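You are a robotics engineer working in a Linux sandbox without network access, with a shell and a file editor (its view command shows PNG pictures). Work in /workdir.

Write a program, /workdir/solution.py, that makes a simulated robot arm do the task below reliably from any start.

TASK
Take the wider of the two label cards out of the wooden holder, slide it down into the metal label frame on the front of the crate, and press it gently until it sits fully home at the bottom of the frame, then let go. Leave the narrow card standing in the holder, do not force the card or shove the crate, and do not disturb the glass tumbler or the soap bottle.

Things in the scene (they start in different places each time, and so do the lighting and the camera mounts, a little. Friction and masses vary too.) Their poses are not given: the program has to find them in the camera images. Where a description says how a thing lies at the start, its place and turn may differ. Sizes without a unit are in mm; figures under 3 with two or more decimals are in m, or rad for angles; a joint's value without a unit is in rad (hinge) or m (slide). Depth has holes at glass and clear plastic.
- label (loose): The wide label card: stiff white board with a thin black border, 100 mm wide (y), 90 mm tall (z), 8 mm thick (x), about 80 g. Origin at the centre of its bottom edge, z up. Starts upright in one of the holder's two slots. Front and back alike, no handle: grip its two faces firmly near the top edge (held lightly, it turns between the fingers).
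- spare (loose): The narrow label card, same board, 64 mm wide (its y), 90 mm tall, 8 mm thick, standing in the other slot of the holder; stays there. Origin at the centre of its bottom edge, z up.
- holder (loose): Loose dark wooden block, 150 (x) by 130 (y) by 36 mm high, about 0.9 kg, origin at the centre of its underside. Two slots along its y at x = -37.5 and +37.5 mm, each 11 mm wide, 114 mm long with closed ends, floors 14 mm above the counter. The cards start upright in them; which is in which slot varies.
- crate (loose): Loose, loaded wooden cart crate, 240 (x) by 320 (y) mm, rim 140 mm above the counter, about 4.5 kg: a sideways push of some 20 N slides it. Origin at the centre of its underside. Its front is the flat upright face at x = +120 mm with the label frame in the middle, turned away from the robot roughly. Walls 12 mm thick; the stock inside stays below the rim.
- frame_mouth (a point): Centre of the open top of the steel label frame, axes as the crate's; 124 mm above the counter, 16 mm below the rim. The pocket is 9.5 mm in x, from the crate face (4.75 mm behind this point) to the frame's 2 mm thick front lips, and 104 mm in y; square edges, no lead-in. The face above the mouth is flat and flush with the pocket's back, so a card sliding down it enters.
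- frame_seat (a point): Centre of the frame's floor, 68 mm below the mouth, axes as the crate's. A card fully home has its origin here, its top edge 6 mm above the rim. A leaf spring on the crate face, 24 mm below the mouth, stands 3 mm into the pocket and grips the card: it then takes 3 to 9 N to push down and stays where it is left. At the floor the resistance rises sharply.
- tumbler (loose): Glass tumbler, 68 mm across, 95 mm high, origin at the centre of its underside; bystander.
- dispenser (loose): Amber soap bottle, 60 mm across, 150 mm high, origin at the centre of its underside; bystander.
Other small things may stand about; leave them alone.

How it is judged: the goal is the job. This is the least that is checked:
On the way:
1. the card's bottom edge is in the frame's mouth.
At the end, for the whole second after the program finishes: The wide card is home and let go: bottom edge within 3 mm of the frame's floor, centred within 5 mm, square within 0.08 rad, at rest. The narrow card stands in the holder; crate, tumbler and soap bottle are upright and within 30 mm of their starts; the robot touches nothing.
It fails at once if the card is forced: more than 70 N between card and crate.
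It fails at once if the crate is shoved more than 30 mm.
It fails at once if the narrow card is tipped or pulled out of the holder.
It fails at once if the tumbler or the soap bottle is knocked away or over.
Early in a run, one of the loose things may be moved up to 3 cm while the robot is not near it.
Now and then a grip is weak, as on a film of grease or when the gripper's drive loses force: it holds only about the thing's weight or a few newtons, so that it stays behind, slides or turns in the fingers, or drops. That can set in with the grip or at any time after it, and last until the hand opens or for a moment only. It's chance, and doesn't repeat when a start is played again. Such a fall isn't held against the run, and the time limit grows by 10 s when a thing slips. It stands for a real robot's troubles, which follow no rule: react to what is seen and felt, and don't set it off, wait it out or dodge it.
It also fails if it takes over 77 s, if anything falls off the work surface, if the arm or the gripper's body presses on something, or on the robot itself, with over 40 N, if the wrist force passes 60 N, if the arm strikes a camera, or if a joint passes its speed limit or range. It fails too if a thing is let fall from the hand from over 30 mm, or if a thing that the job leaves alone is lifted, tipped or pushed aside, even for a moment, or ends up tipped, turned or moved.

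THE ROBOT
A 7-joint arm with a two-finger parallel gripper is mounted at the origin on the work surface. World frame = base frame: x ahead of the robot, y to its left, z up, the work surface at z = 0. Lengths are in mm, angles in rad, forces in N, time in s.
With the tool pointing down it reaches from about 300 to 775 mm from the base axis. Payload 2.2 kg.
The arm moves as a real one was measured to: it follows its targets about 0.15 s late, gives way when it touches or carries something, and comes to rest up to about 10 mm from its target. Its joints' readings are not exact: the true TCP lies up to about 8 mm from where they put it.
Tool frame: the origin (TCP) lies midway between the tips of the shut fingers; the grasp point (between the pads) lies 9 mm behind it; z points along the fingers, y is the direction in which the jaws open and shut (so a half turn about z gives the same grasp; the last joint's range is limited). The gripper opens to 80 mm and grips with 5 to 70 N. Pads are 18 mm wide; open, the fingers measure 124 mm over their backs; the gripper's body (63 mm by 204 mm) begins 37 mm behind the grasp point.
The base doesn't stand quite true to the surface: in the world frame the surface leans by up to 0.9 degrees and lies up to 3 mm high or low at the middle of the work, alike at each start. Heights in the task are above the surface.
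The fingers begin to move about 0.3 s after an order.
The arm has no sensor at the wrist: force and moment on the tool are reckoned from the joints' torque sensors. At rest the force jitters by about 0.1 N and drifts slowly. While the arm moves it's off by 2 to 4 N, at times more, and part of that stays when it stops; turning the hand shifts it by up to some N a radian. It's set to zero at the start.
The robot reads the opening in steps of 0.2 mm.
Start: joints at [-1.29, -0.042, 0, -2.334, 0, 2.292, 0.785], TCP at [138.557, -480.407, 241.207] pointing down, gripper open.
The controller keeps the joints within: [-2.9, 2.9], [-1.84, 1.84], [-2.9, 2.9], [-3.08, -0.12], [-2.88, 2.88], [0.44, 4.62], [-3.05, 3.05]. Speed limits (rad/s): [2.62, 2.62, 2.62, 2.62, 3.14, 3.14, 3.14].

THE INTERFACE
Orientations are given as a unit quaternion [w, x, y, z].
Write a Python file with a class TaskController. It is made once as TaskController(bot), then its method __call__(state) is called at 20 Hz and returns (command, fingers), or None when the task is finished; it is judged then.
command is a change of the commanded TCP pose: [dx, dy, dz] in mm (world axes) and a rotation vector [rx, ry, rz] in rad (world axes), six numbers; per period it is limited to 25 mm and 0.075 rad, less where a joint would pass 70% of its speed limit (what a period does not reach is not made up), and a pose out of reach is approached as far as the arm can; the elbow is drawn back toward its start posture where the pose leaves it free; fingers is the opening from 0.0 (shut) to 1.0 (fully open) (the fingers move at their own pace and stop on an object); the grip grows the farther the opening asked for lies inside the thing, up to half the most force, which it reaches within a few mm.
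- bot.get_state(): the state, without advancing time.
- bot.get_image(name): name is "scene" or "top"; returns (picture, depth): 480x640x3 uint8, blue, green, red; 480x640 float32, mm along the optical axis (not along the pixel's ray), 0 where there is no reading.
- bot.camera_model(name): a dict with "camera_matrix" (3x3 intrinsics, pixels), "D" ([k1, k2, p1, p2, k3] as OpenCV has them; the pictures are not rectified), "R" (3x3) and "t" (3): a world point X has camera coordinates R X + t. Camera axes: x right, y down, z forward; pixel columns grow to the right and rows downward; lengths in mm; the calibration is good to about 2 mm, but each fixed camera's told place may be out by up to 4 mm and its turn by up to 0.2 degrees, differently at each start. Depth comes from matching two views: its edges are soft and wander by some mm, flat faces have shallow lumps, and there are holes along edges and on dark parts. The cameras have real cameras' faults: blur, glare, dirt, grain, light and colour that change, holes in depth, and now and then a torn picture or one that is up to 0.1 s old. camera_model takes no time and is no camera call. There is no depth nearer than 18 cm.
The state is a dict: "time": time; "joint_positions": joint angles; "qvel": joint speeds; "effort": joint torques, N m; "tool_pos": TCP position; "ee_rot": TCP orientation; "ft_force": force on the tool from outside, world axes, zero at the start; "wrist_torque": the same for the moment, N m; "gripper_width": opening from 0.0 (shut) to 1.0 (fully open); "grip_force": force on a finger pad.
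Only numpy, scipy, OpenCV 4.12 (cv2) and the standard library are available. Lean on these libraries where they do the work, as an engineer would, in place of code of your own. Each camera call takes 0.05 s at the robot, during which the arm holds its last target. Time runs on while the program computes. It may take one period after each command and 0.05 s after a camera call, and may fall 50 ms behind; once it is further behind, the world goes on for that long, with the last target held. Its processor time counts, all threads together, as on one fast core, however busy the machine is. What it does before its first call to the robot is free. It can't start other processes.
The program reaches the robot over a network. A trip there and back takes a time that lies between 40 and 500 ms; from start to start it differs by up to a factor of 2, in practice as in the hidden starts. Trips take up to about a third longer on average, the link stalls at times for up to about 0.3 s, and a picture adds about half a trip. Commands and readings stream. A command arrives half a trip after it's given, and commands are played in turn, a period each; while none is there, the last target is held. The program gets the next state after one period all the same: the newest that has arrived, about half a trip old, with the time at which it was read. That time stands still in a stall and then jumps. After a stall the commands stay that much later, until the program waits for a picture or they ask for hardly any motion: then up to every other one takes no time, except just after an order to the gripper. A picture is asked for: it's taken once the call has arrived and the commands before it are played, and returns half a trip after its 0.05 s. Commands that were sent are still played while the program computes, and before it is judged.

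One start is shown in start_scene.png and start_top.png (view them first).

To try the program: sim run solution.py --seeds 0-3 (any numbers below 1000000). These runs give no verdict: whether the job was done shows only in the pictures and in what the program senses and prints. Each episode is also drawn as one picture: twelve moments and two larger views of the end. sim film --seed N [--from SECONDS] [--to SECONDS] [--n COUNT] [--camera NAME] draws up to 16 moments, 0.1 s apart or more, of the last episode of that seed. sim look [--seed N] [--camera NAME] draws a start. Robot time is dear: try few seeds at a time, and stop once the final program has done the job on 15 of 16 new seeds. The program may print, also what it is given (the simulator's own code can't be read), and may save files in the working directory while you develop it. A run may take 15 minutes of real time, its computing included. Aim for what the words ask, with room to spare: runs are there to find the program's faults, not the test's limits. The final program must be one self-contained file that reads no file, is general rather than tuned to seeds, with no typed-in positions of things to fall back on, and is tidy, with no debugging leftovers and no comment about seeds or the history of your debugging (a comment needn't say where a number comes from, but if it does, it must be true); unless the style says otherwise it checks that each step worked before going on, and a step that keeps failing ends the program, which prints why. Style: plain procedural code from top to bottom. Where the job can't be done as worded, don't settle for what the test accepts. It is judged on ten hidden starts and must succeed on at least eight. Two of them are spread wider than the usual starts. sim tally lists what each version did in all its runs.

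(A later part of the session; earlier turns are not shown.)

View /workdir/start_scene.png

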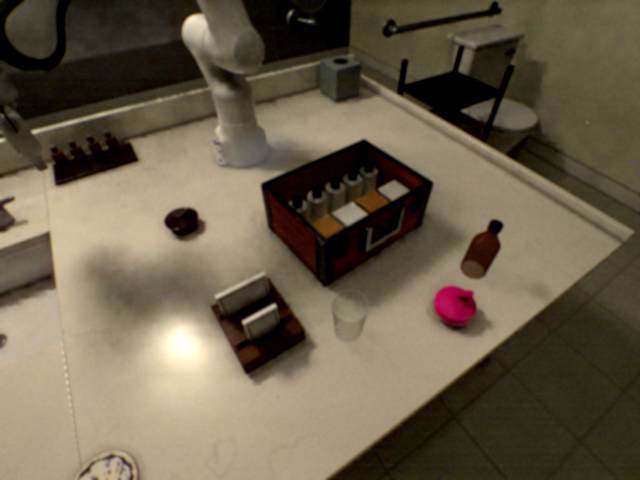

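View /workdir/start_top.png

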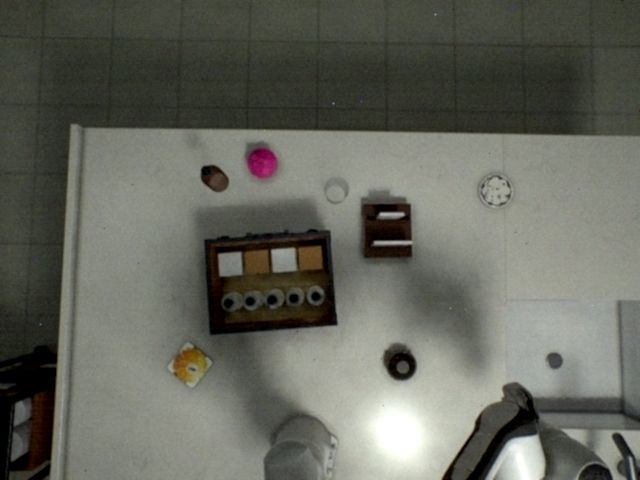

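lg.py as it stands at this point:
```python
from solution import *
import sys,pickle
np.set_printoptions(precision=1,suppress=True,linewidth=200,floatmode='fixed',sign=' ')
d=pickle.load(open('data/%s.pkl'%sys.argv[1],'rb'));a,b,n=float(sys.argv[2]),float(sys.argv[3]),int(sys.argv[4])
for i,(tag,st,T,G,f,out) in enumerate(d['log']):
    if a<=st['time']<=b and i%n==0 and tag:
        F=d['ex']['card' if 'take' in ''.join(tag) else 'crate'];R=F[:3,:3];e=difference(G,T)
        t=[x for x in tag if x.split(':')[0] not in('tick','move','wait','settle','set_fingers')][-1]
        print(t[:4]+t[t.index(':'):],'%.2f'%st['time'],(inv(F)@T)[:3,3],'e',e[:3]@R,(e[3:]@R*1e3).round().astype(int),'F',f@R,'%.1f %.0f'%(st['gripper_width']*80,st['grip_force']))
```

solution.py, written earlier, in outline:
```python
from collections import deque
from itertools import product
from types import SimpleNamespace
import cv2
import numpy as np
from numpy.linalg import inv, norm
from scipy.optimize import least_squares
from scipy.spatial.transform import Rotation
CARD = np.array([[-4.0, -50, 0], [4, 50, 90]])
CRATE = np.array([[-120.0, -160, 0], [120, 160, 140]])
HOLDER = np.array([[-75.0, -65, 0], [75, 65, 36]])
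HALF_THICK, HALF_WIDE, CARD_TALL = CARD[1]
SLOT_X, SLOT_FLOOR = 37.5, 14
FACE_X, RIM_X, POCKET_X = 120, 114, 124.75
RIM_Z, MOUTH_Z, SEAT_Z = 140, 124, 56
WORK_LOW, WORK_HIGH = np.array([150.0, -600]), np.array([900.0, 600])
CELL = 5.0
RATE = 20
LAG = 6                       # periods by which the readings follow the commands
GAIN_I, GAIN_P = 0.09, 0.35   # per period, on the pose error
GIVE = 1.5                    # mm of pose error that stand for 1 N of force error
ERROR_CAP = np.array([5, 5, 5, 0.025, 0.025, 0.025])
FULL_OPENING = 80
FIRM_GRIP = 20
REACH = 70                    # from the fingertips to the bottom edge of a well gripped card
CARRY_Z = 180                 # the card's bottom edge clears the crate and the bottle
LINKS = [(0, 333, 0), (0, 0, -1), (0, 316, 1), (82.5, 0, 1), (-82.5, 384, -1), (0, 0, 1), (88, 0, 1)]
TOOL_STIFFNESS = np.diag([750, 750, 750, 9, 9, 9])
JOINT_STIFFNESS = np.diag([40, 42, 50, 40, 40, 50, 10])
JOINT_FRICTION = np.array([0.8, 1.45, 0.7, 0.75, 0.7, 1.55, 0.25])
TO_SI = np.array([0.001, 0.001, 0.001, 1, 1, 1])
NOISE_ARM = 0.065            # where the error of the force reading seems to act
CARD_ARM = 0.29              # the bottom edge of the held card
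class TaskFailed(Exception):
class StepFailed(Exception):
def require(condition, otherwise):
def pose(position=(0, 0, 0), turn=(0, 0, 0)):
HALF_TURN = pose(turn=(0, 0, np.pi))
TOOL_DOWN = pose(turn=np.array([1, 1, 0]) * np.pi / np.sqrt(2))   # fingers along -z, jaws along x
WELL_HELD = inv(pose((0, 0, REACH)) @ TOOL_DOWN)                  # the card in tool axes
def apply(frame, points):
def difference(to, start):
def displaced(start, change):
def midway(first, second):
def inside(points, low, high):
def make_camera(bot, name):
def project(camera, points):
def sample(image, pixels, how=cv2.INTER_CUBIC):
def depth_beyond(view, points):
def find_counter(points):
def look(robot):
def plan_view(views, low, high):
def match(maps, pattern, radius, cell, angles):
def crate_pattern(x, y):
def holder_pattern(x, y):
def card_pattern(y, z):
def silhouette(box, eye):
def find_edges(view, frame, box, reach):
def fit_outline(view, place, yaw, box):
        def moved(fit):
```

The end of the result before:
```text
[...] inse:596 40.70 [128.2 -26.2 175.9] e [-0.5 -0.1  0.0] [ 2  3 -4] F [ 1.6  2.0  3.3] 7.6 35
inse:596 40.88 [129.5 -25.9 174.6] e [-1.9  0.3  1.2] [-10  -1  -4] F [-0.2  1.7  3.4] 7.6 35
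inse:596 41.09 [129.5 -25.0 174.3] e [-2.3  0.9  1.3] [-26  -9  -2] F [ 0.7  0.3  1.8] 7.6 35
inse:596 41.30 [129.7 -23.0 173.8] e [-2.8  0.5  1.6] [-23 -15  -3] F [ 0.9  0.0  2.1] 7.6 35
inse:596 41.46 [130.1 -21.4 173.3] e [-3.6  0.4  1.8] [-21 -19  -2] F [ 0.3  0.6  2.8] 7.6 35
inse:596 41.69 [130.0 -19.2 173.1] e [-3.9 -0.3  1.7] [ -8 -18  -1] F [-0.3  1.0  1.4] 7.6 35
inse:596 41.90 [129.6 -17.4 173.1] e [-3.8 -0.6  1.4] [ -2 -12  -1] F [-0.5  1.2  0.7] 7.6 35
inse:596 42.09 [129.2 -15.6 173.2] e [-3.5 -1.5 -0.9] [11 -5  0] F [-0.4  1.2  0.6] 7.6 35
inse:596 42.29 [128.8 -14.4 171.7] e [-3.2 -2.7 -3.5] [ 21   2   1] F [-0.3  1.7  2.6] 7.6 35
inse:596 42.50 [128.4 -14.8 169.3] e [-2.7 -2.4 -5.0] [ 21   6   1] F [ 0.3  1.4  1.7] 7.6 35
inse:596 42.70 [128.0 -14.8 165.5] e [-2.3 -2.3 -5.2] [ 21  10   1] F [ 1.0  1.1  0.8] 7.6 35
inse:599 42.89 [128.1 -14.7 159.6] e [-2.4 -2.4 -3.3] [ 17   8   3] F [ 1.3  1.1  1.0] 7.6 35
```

```bash
cd /workdir; sim film --seed 0 --from 6 --to 30 --n 16; python3 lg.py run2_556 7 11 6;  python3 lg.py run2_556 16 30 4; cat > sh.py <<'E'
from solution import *
import sys,pickle
d=pickle.load(open('data/%s.pkl'%sys.argv[1],'rb'))
bot=SimpleNamespace(camera_model=d['cam'].get);cams=[make_camera(bot,c) for c in('scene','top')]
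def views(i):
    o=[]
    for c,(g,dp) in zip(cams,d['ims'][i][2]):
        dp=dp.astype('f4')/10;p=inside(apply(c.pose,c.rays[dp>0]*dp[dp>0,None]),(*WORK_LOW,-30),(*WORK_HIGH,400))
        o.append(SimpleNamespace(camera=c,grey=g.astype('f4'),depth=dp,points=p,counter=find_counter(p[::7])))
    return o
if __name__=='__main__':
  R=[]
  for i,(t,T,_) in enumerate(d['ims']):
    if norm((inv(d['ex']['crate'])@T)[:2,3]-(114,0))>60: continue
    v=views(i);cs=find_crate(v);E=cs[0]@inv(midway(*cs))@T@WELL_HELD
    if E[0,0]<0:E=E@HALF_TURN
    c=find_card_near(v[0],E);c=E if c is None else c;v=v[0]
    z,y=np.mgrid[130:-40:-.5,-85:85:.5];P=apply(c,np.c_[y.ravel()*0,y.ravel(),z.ravel()])
    e=depth_beyond(v,P[:30000]);px,dd=project(v.camera,P);px=px.reshape(*y.shape,2);dep=sample(v.depth,px,0);e=dep-dd.reshape(y.shape)
    a=cv2.applyColorMap(np.clip(e*4+128,0,255).astype('u1'),cv2.COLORMAP_TURBO);a[dep==0]=0
    b=sample(v.grey,px);b=cv2.cvtColor((b/b.max()*255).clip(0,255).astype('u1'),cv2.COLOR_GRAY2BGR)
    for k in(a,b):cv2.rectangle(k,(70,80),(270,260),(255,0,255))
    R.append(np.vstack([a,b]))
  cv2.imwrite('o.png',np.hstack(R))
E
python3 sh.py run2_556
```

View /workdir/o.png

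```text
picture: /workdir/pics/part_0_0.png
take:486 7.20 [  1.7   1.4  97.1] e [-1.7 -1.4  0.3] [-1  8  1] F [-0.1 -0.4  0.0] 43.9 0
take:486 7.49 [ 0.4 -0.2 90.4] e [-0.4  0.2 -2.1] [ 0  2  0] F [-0.5  0.2  0.3] 43.9 0
take:486 7.80 [  0.4   0.5  80.1] e [-0.4 -0.5 -1.0] [ 0  2  0] F [-0.2 -0.1 -0.1] 43.9 0
take:490 8.10 [ 0.3 -0.2 71.8] e [-0.3  0.2 -1.8] [ 1  1  0] F [-0.2 -0.2  0.1] 43.9 0
take:492 8.39 [-0.3 -0.0 71.4] e [ 0.3  0.0 -1.4] [ 0 -2  0] F [ 0.3  0.1  0.4] 43.9 0
take:492 8.68 [-0.1  0.0 71.0] e [ 0.1 -0.0 -1.0] [ 0 -1  0] F [ 0.2  0.1  0.2] 39.3 0
take:492 8.99 [-0.2  0.0 70.8] e [ 0.2 -0.0 -0.8] [ 0 -1  0] F [ 0.2  0.2  0.5] 9.3 0
take:492 9.30 [-0.5  0.1 70.7] e [ 0.5 -0.1 -0.7] [ 0 -3  0] F [ 0.3  0.3  2.0] 7.6 35
draw:467 9.59 [-0.6  0.1 70.9] e [ 0.1 -0.1  0.7] [ 0 -3  0] F [ 0.2  0.4 -0.8] 7.6 35
draw:467 9.89 [-1.1  1.0 75.7] e [ 0.6 -1.0  5.0] [-1 -1  0] F [ 0.2  0.6 -0.8] 7.6 35
draw:467 10.20 [-1.4  1.5 89.6] e [ 0.9 -1.4  0.2] [-1 -1  0] F [-0.3  0.2 -1.9] 7.6 35
draw:470 10.50 [-1.2  1.3 96.7] e [ 0.0  0.1  2.2] [-1  1  0] F [ 0.1 -0.1 -1.8] 7.6 35
draw:470 10.79 [ -3.3   1.7 110.8] e [ 2.2 -0.3 10.0] [-2 -1  0] F [ 0.1  0.3 -2.7] 7.6 35
stan:531 16.03 [ 116.9   18.1  220.9] e [ 0.6  1.2  0.3] [ 6 -1 -4] F [-0.1  0.7  0.5] 7.6 35
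stan:531 16.24 [ 116.3   17.7  219.8] e [ 1.2  1.5 -0.5] [ 8 -3 -3] F [-0.4  0.6  1.1] 7.6 35
stan:531 16.40 [ 116.4   17.6  218.6] e [ 1.2  1.7 -1.3] [ 7 -4  0] F [-0.6  0.3  0.8] 7.6 35
stan:531 16.63 [ 116.9   18.5  215.7] e [ 0.7  0.7 -0.5] [ 4 -4  1] F [-0.3  0.6  0.2] 7.6 35
stan:531 16.84 [ 117.1   18.9  214.2] e [ 0.4  0.4 -0.9] [ 3 -2  1] F [-0.2  0.5  0.2] 7.6 35
stan:531 17.03 [ 117.2   18.9  212.3] e [ 0.3  0.4 -1.0] [ 2 -1  3] F [-0.5 -0.3  3.0] 7.6 35
regr:543 17.24 [ 117.4   18.7  212.1] e [-0.0  0.0  0.1] [ 2 -1  4] F [-1.1 -0.1  4.1] 7.6 35
regr:543 17.43 [ 117.5   18.5  212.0] e [-0.1  0.2  0.2] [ 1  0  4] F [-1.3 -0.3  4.9] 7.6 35
regr:543 17.64 [ 117.5   18.8  211.3] e [-0.1 -0.1  0.9] [ 0  0  3] F [-0.1 -0.4  0.8] 12.3 0
regr:544 17.83 [ 117.0   19.3  209.9] e [ 0.4 -0.6  2.3] [ 0  1  2] F [-0.7  0.3  1.3] 17.8 0
regr:544 18.03 [ 117.2   18.9  209.9] e [ 0.2 -0.2  2.3] [ 0  2  1] F [-0.5  0.4  2.1] 18.0 0
regr:544 18.23 [ 119.5   14.6  210.4] e [-2.1 -1.8  1.1] [ 3  1  3] F [-0.6 -0.2  1.2] 18.0 0
regr:544 18.38 [ 120.9   10.4  210.9] e [-3.4 -3.6 -0.0] [ 8  0  3] F [-0.3 -0.2  1.7] 18.0 0
regr:545 18.63 [ 119.7    3.2  209.7] e [-2.2 -2.3  0.5] [ 6 -2  1] F [-0.2  0.2  0.5] 18.0 0
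regr:545 18.83 [118.3  -1.1 209.4] e [-0.8  0.5  0.5] [ 2  0  0] F [-0.2  0.0  0.8] 18.0 0
regr:546 19.04 [117.5  -1.3 210.2] e [ 0.0  0.7 -0.2] [ 2  2 -1] F [ 0.4 -0.4  0.8] 18.0 0
regr:546 19.24 [117.4  -1.3 210.2] e [ 0.1  0.7 -0.3] [ 1  2 -1] F [ 0.4 -0.2  0.8] 18.0 0
regr:546 19.43 [117.4  -1.2 210.2] e [ 0.1  0.6 -0.3] [ 1  2  0] F [ 0.4 -0.3  0.7] 9.5 0
inse:565 19.64 [117.4  -1.1 210.2] e [ 0.1  0.5 -0.3] [ 1  2  0] F [ 0.3 -0.2  1.2] 7.6 35
inse:565 19.84 [117.4  -1.1 210.2] e [ 0.1  0.5 -0.2] [ 0  2  0] F [ 0.3 -0.4  1.3] 7.6 35
inse:565 20.04 [118.5  -0.0 212.9] e [ 0.9 -1.0  3.4] [ 16   5   0] F [-0.5  0.2  0.3] 7.6 35
inse:566 20.23 [122.1  -3.1 218.8] e [-0.8  1.5  3.6] [ 22   5   1] F [ 0.1 -0.9 -1.1] 7.6 35
inse:566 20.43 [124.1  -3.9 225.9] e [-0.8  1.6  2.5] [ 20   3   1] F [ 0.9 -1.0 -1.0] 7.6 35
inse:566 20.63 [125.2  -4.0 228.5] e [ 4.2  1.8 -1.6] [-1 -3  1] F [ 0.8 -1.0 -1.3] 7.6 35
inse:567 20.84 [129.5  -0.7 227.0] e [ 6.0 -1.6 -1.5] [-5 -2 -3] F [ 0.2 -1.2 -0.3] 7.6 35
inse:567 21.04 [ 136.9    1.4  224.0] e [ 3.1 -3.7 -0.8] [-7  0 -3] F [ 0.5 -1.1 -0.3] 7.6 35
inse:567 21.24 [137.7  -0.1 217.4] e [ 2.3 -2.1  0.8] [-6 -5 -3] F [-0.0 -0.7  0.4] 7.6 35
inse:568 21.44 [138.6  -1.4 214.3] e [ 1.4 -0.9 -1.0] [-6 -5 -1] F [ 0.2 -0.4 -0.4] 7.6 35
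inse:568 21.64 [139.7  -1.4 210.7] e [ 0.3 -0.9 -2.3] [-6 -4  0] F [ 0.7 -0.9 -1.7] 7.6 35
inse:570 21.83 [140.4  -1.3 207.5] e [-0.4 -0.9  0.8] [-6 -3  1] F [-0.0  0.2  0.5] 7.6 35
inse:570 22.03 [140.7  -1.3 207.6] e [-1.2 -0.9  0.8] [-6 -2  1] F [-0.3  0.2  0.9] 7.6 35
inse:570 22.15 [141.1  -1.5 207.9] e [-3.3 -0.7  0.5] [-5  0  0] F [-0.1  0.0  0.6] 7.6 35
inse:570 22.43 [140.5  -1.2 208.7] e [-4.6 -1.0 -0.4] [-2  2 -3] F [-0.2  0.2  0.6] 7.6 35
inse:570 22.63 [138.8  -1.5 208.5] e [-4.7 -0.8 -0.1] [-1 -1 -3] F [ 0.1 -0.2 -0.0] 7.6 35
inse:570 22.83 [136.1  -1.8 208.3] e [-3.8 -0.5  0.1] [-1 -2 -3] F [-0.0  0.3  0.5] 7.6 35
inse:570 23.04 [132.8  -2.6 208.0] e [-2.3  0.3  0.4] [ 0 -3 -1] F [-0.0 -0.6  0.9] 7.6 35
inse:570 23.23 [130.4  -2.9 208.3] e [-1.7  0.6  0.1] [ 0  0  0] F [ 0.6 -0.1  0.3] 7.6 35
inse:573 23.43 [129.5  -2.8 208.4] e [ 0.6 -0.0 -0.1] [-1  7  1] F [ 1.6 -0.2 -0.0] 7.6 35
inse:577 23.64 [128.8  -2.9 208.5] e [ 0.2  0.0 -0.1] [-1 11  2] F [ 2.7 -0.6 -0.3] 7.6 35
inse:577 23.81 [128.6  -2.9 208.5] e [ 0.4  0.1 -0.8] [-1 11  2] F [ 2.9 -0.6 -0.4] 7.6 35
inse:577 24.03 [128.6  -2.9 208.4] e [ 0.5  0.2 -3.1] [-1 11  2] F [ 3.0 -0.2  0.7] 7.6 35
inse:577 24.06 [128.6  -2.9 208.4] e [ 0.7  0.2 -5.5] [-1 11  2] F [ 3.1 -0.5  0.5] 7.6 35
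inse:577 24.43 [128.9  -2.7 204.6] e [ 0.5  0.2 -4.1] [-1  7  2] F [ 2.7 -0.4  2.7] 7.6 35
inse:577 24.63 [129.0  -2.6 200.1] e [ 0.5  0.1 -1.9] [ 0  2  1] F [ 2.9  0.5  2.3] 7.6 35
inse:579 24.83 [129.1  -2.6 198.0] e [ 0.5  0.2 -2.3] [ 1  1  0] F [ 2.8  0.3  2.4] 7.6 35
inse:579 25.04 [129.3  -2.6 195.1] e [ 0.4  0.3 -1.7] [ 1  0  1] F [ 3.0 -0.2  1.7] 7.6 35
inse:580 25.24 [129.5  -2.5 192.3] e [-0.1  0.3  1.1] [ 1 -1  1] F [ 2.9 -0.2  1.4] 7.6 35
inse:580 25.43 [129.7  -2.6 191.6] e [-0.3 -0.4  1.8] [ 1 -1  1] F [ 2.4  0.1  1.7] 7.6 35
inse:580 25.64 [130.0  -3.1 191.6] e [-0.6 -1.6  1.7] [ 0 -1  2] F [ 1.9  0.6  1.4] 7.6 35
inse:580 25.78 [130.2  -3.5 191.7] e [-0.7 -2.7  1.7] [-1 -1  1] F [ 1.3  0.7  1.6] 7.6 35
inse:580 26.04 [130.8  -5.4 191.7] e [-1.3 -2.5  1.7] [-1  0  1] F [-0.0  0.5  2.2] 7.6 35
inse:580 26.23 [131.2  -6.8 191.7] e [-1.7 -2.7  1.7] [-1  0  0] F [-0.3 -0.2  0.8] 7.6 35
inse:580 26.43 [131.5  -9.1 191.6] e [-2.0 -1.9  1.8] [-1  0  1] F [-0.4 -0.7  0.5] 7.6 35
inse:580 26.64 [130.6 -11.3 192.3] e [-1.1 -1.3  1.0] [-1 -1  1] F [ 0.6 -0.4 -0.4] 7.6 35
inse:580 26.84 [130.0 -13.0 193.5] e [-0.5 -1.2 -0.1] [-1  0 -1] F [ 1.7 -0.2 -0.0] 7.6 35
inse:580 26.92 [129.9 -13.5 193.8] e [-0.3 -2.3 -0.4] [-1  0 -2] F [ 1.9 -0.1 -0.4] 7.6 35
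inse:580 27.24 [130.0 -16.8 194.2] e [-0.4 -0.7 -0.9] [ 0  1 -1] F [ 1.8  0.8  0.4] 7.6 35
inse:580 27.43 [130.2 -19.7 193.7] e [-0.6  0.7 -0.4] [ 0 -1  1] F [ 1.5  0.7  1.0] 7.6 35
inse:580 27.64 [130.1 -21.0 193.5] e [-0.5  0.4 -0.2] [ 0 -1  1] F [ 1.4  0.7  0.7] 7.6 35
inse:580 27.83 [130.0 -21.1 193.6] e [-0.3 -1.2 -0.2] [ 0 -1 -2] F [ 1.5  0.8  0.6] 7.6 35
inse:580 28.04 [129.7 -21.4 193.6] e [-0.0 -2.4 -0.3] [ 0 -1 -4] F [ 1.7  1.0  1.0] 7.6 35
draw:467 28.23 [129.9 -24.7 193.6] e [-0.2 -0.8 -0.3] [ 0 -1  0] F [ 1.8  2.0  0.8] 7.6 35
draw:467 28.42 [129.9 -25.6 193.9] e [-0.2 -0.7  2.5] [ 0 -1  1] F [ 2.0  3.5  1.0] 7.6 35
draw:467 28.42 [129.9 -25.6 193.9] e [-0.2 -0.7  8.6] [ 0 -1  1] F [ 2.0  3.5  1.0] 7.6 35
draw:467 28.83 [130.7 -24.5 202.1] e [-1.0 -1.8  6.5] [-1 -5 -3] F [ 0.5 -0.1 -0.8] 7.6 35
draw:467 29.04 [130.7 -24.1 210.2] e [-1.0 -2.2  4.5] [-2 -6 -5] F [ 0.8 -0.5 -0.6] 7.6 35
draw:470 29.23 [129.9 -24.1 217.3] e [ 0.4  0.1  3.5] [-1 -7 -4] F [ 0.2 -0.6 -0.4] 7.6 35
job::656 29.43 [129.4 -24.8 225.1] e [ 1.0  0.8  4.1] [ 3 -5 -2] F [ 0.3 -0.1  0.1] 7.6 35
job::656 29.64 [129.9 -24.8 234.1] e [  0.5   0.9  16.1] [ 5 -2  0] F [ 0.4 -0.6 -2.2] 7.6 35
job::656 29.83 [130.3 -24.9 256.8] e [ 0.0  0.9 -6.6] [ 2  1 -1] F [ 0.0  0.2  2.0] 7.6 35
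```

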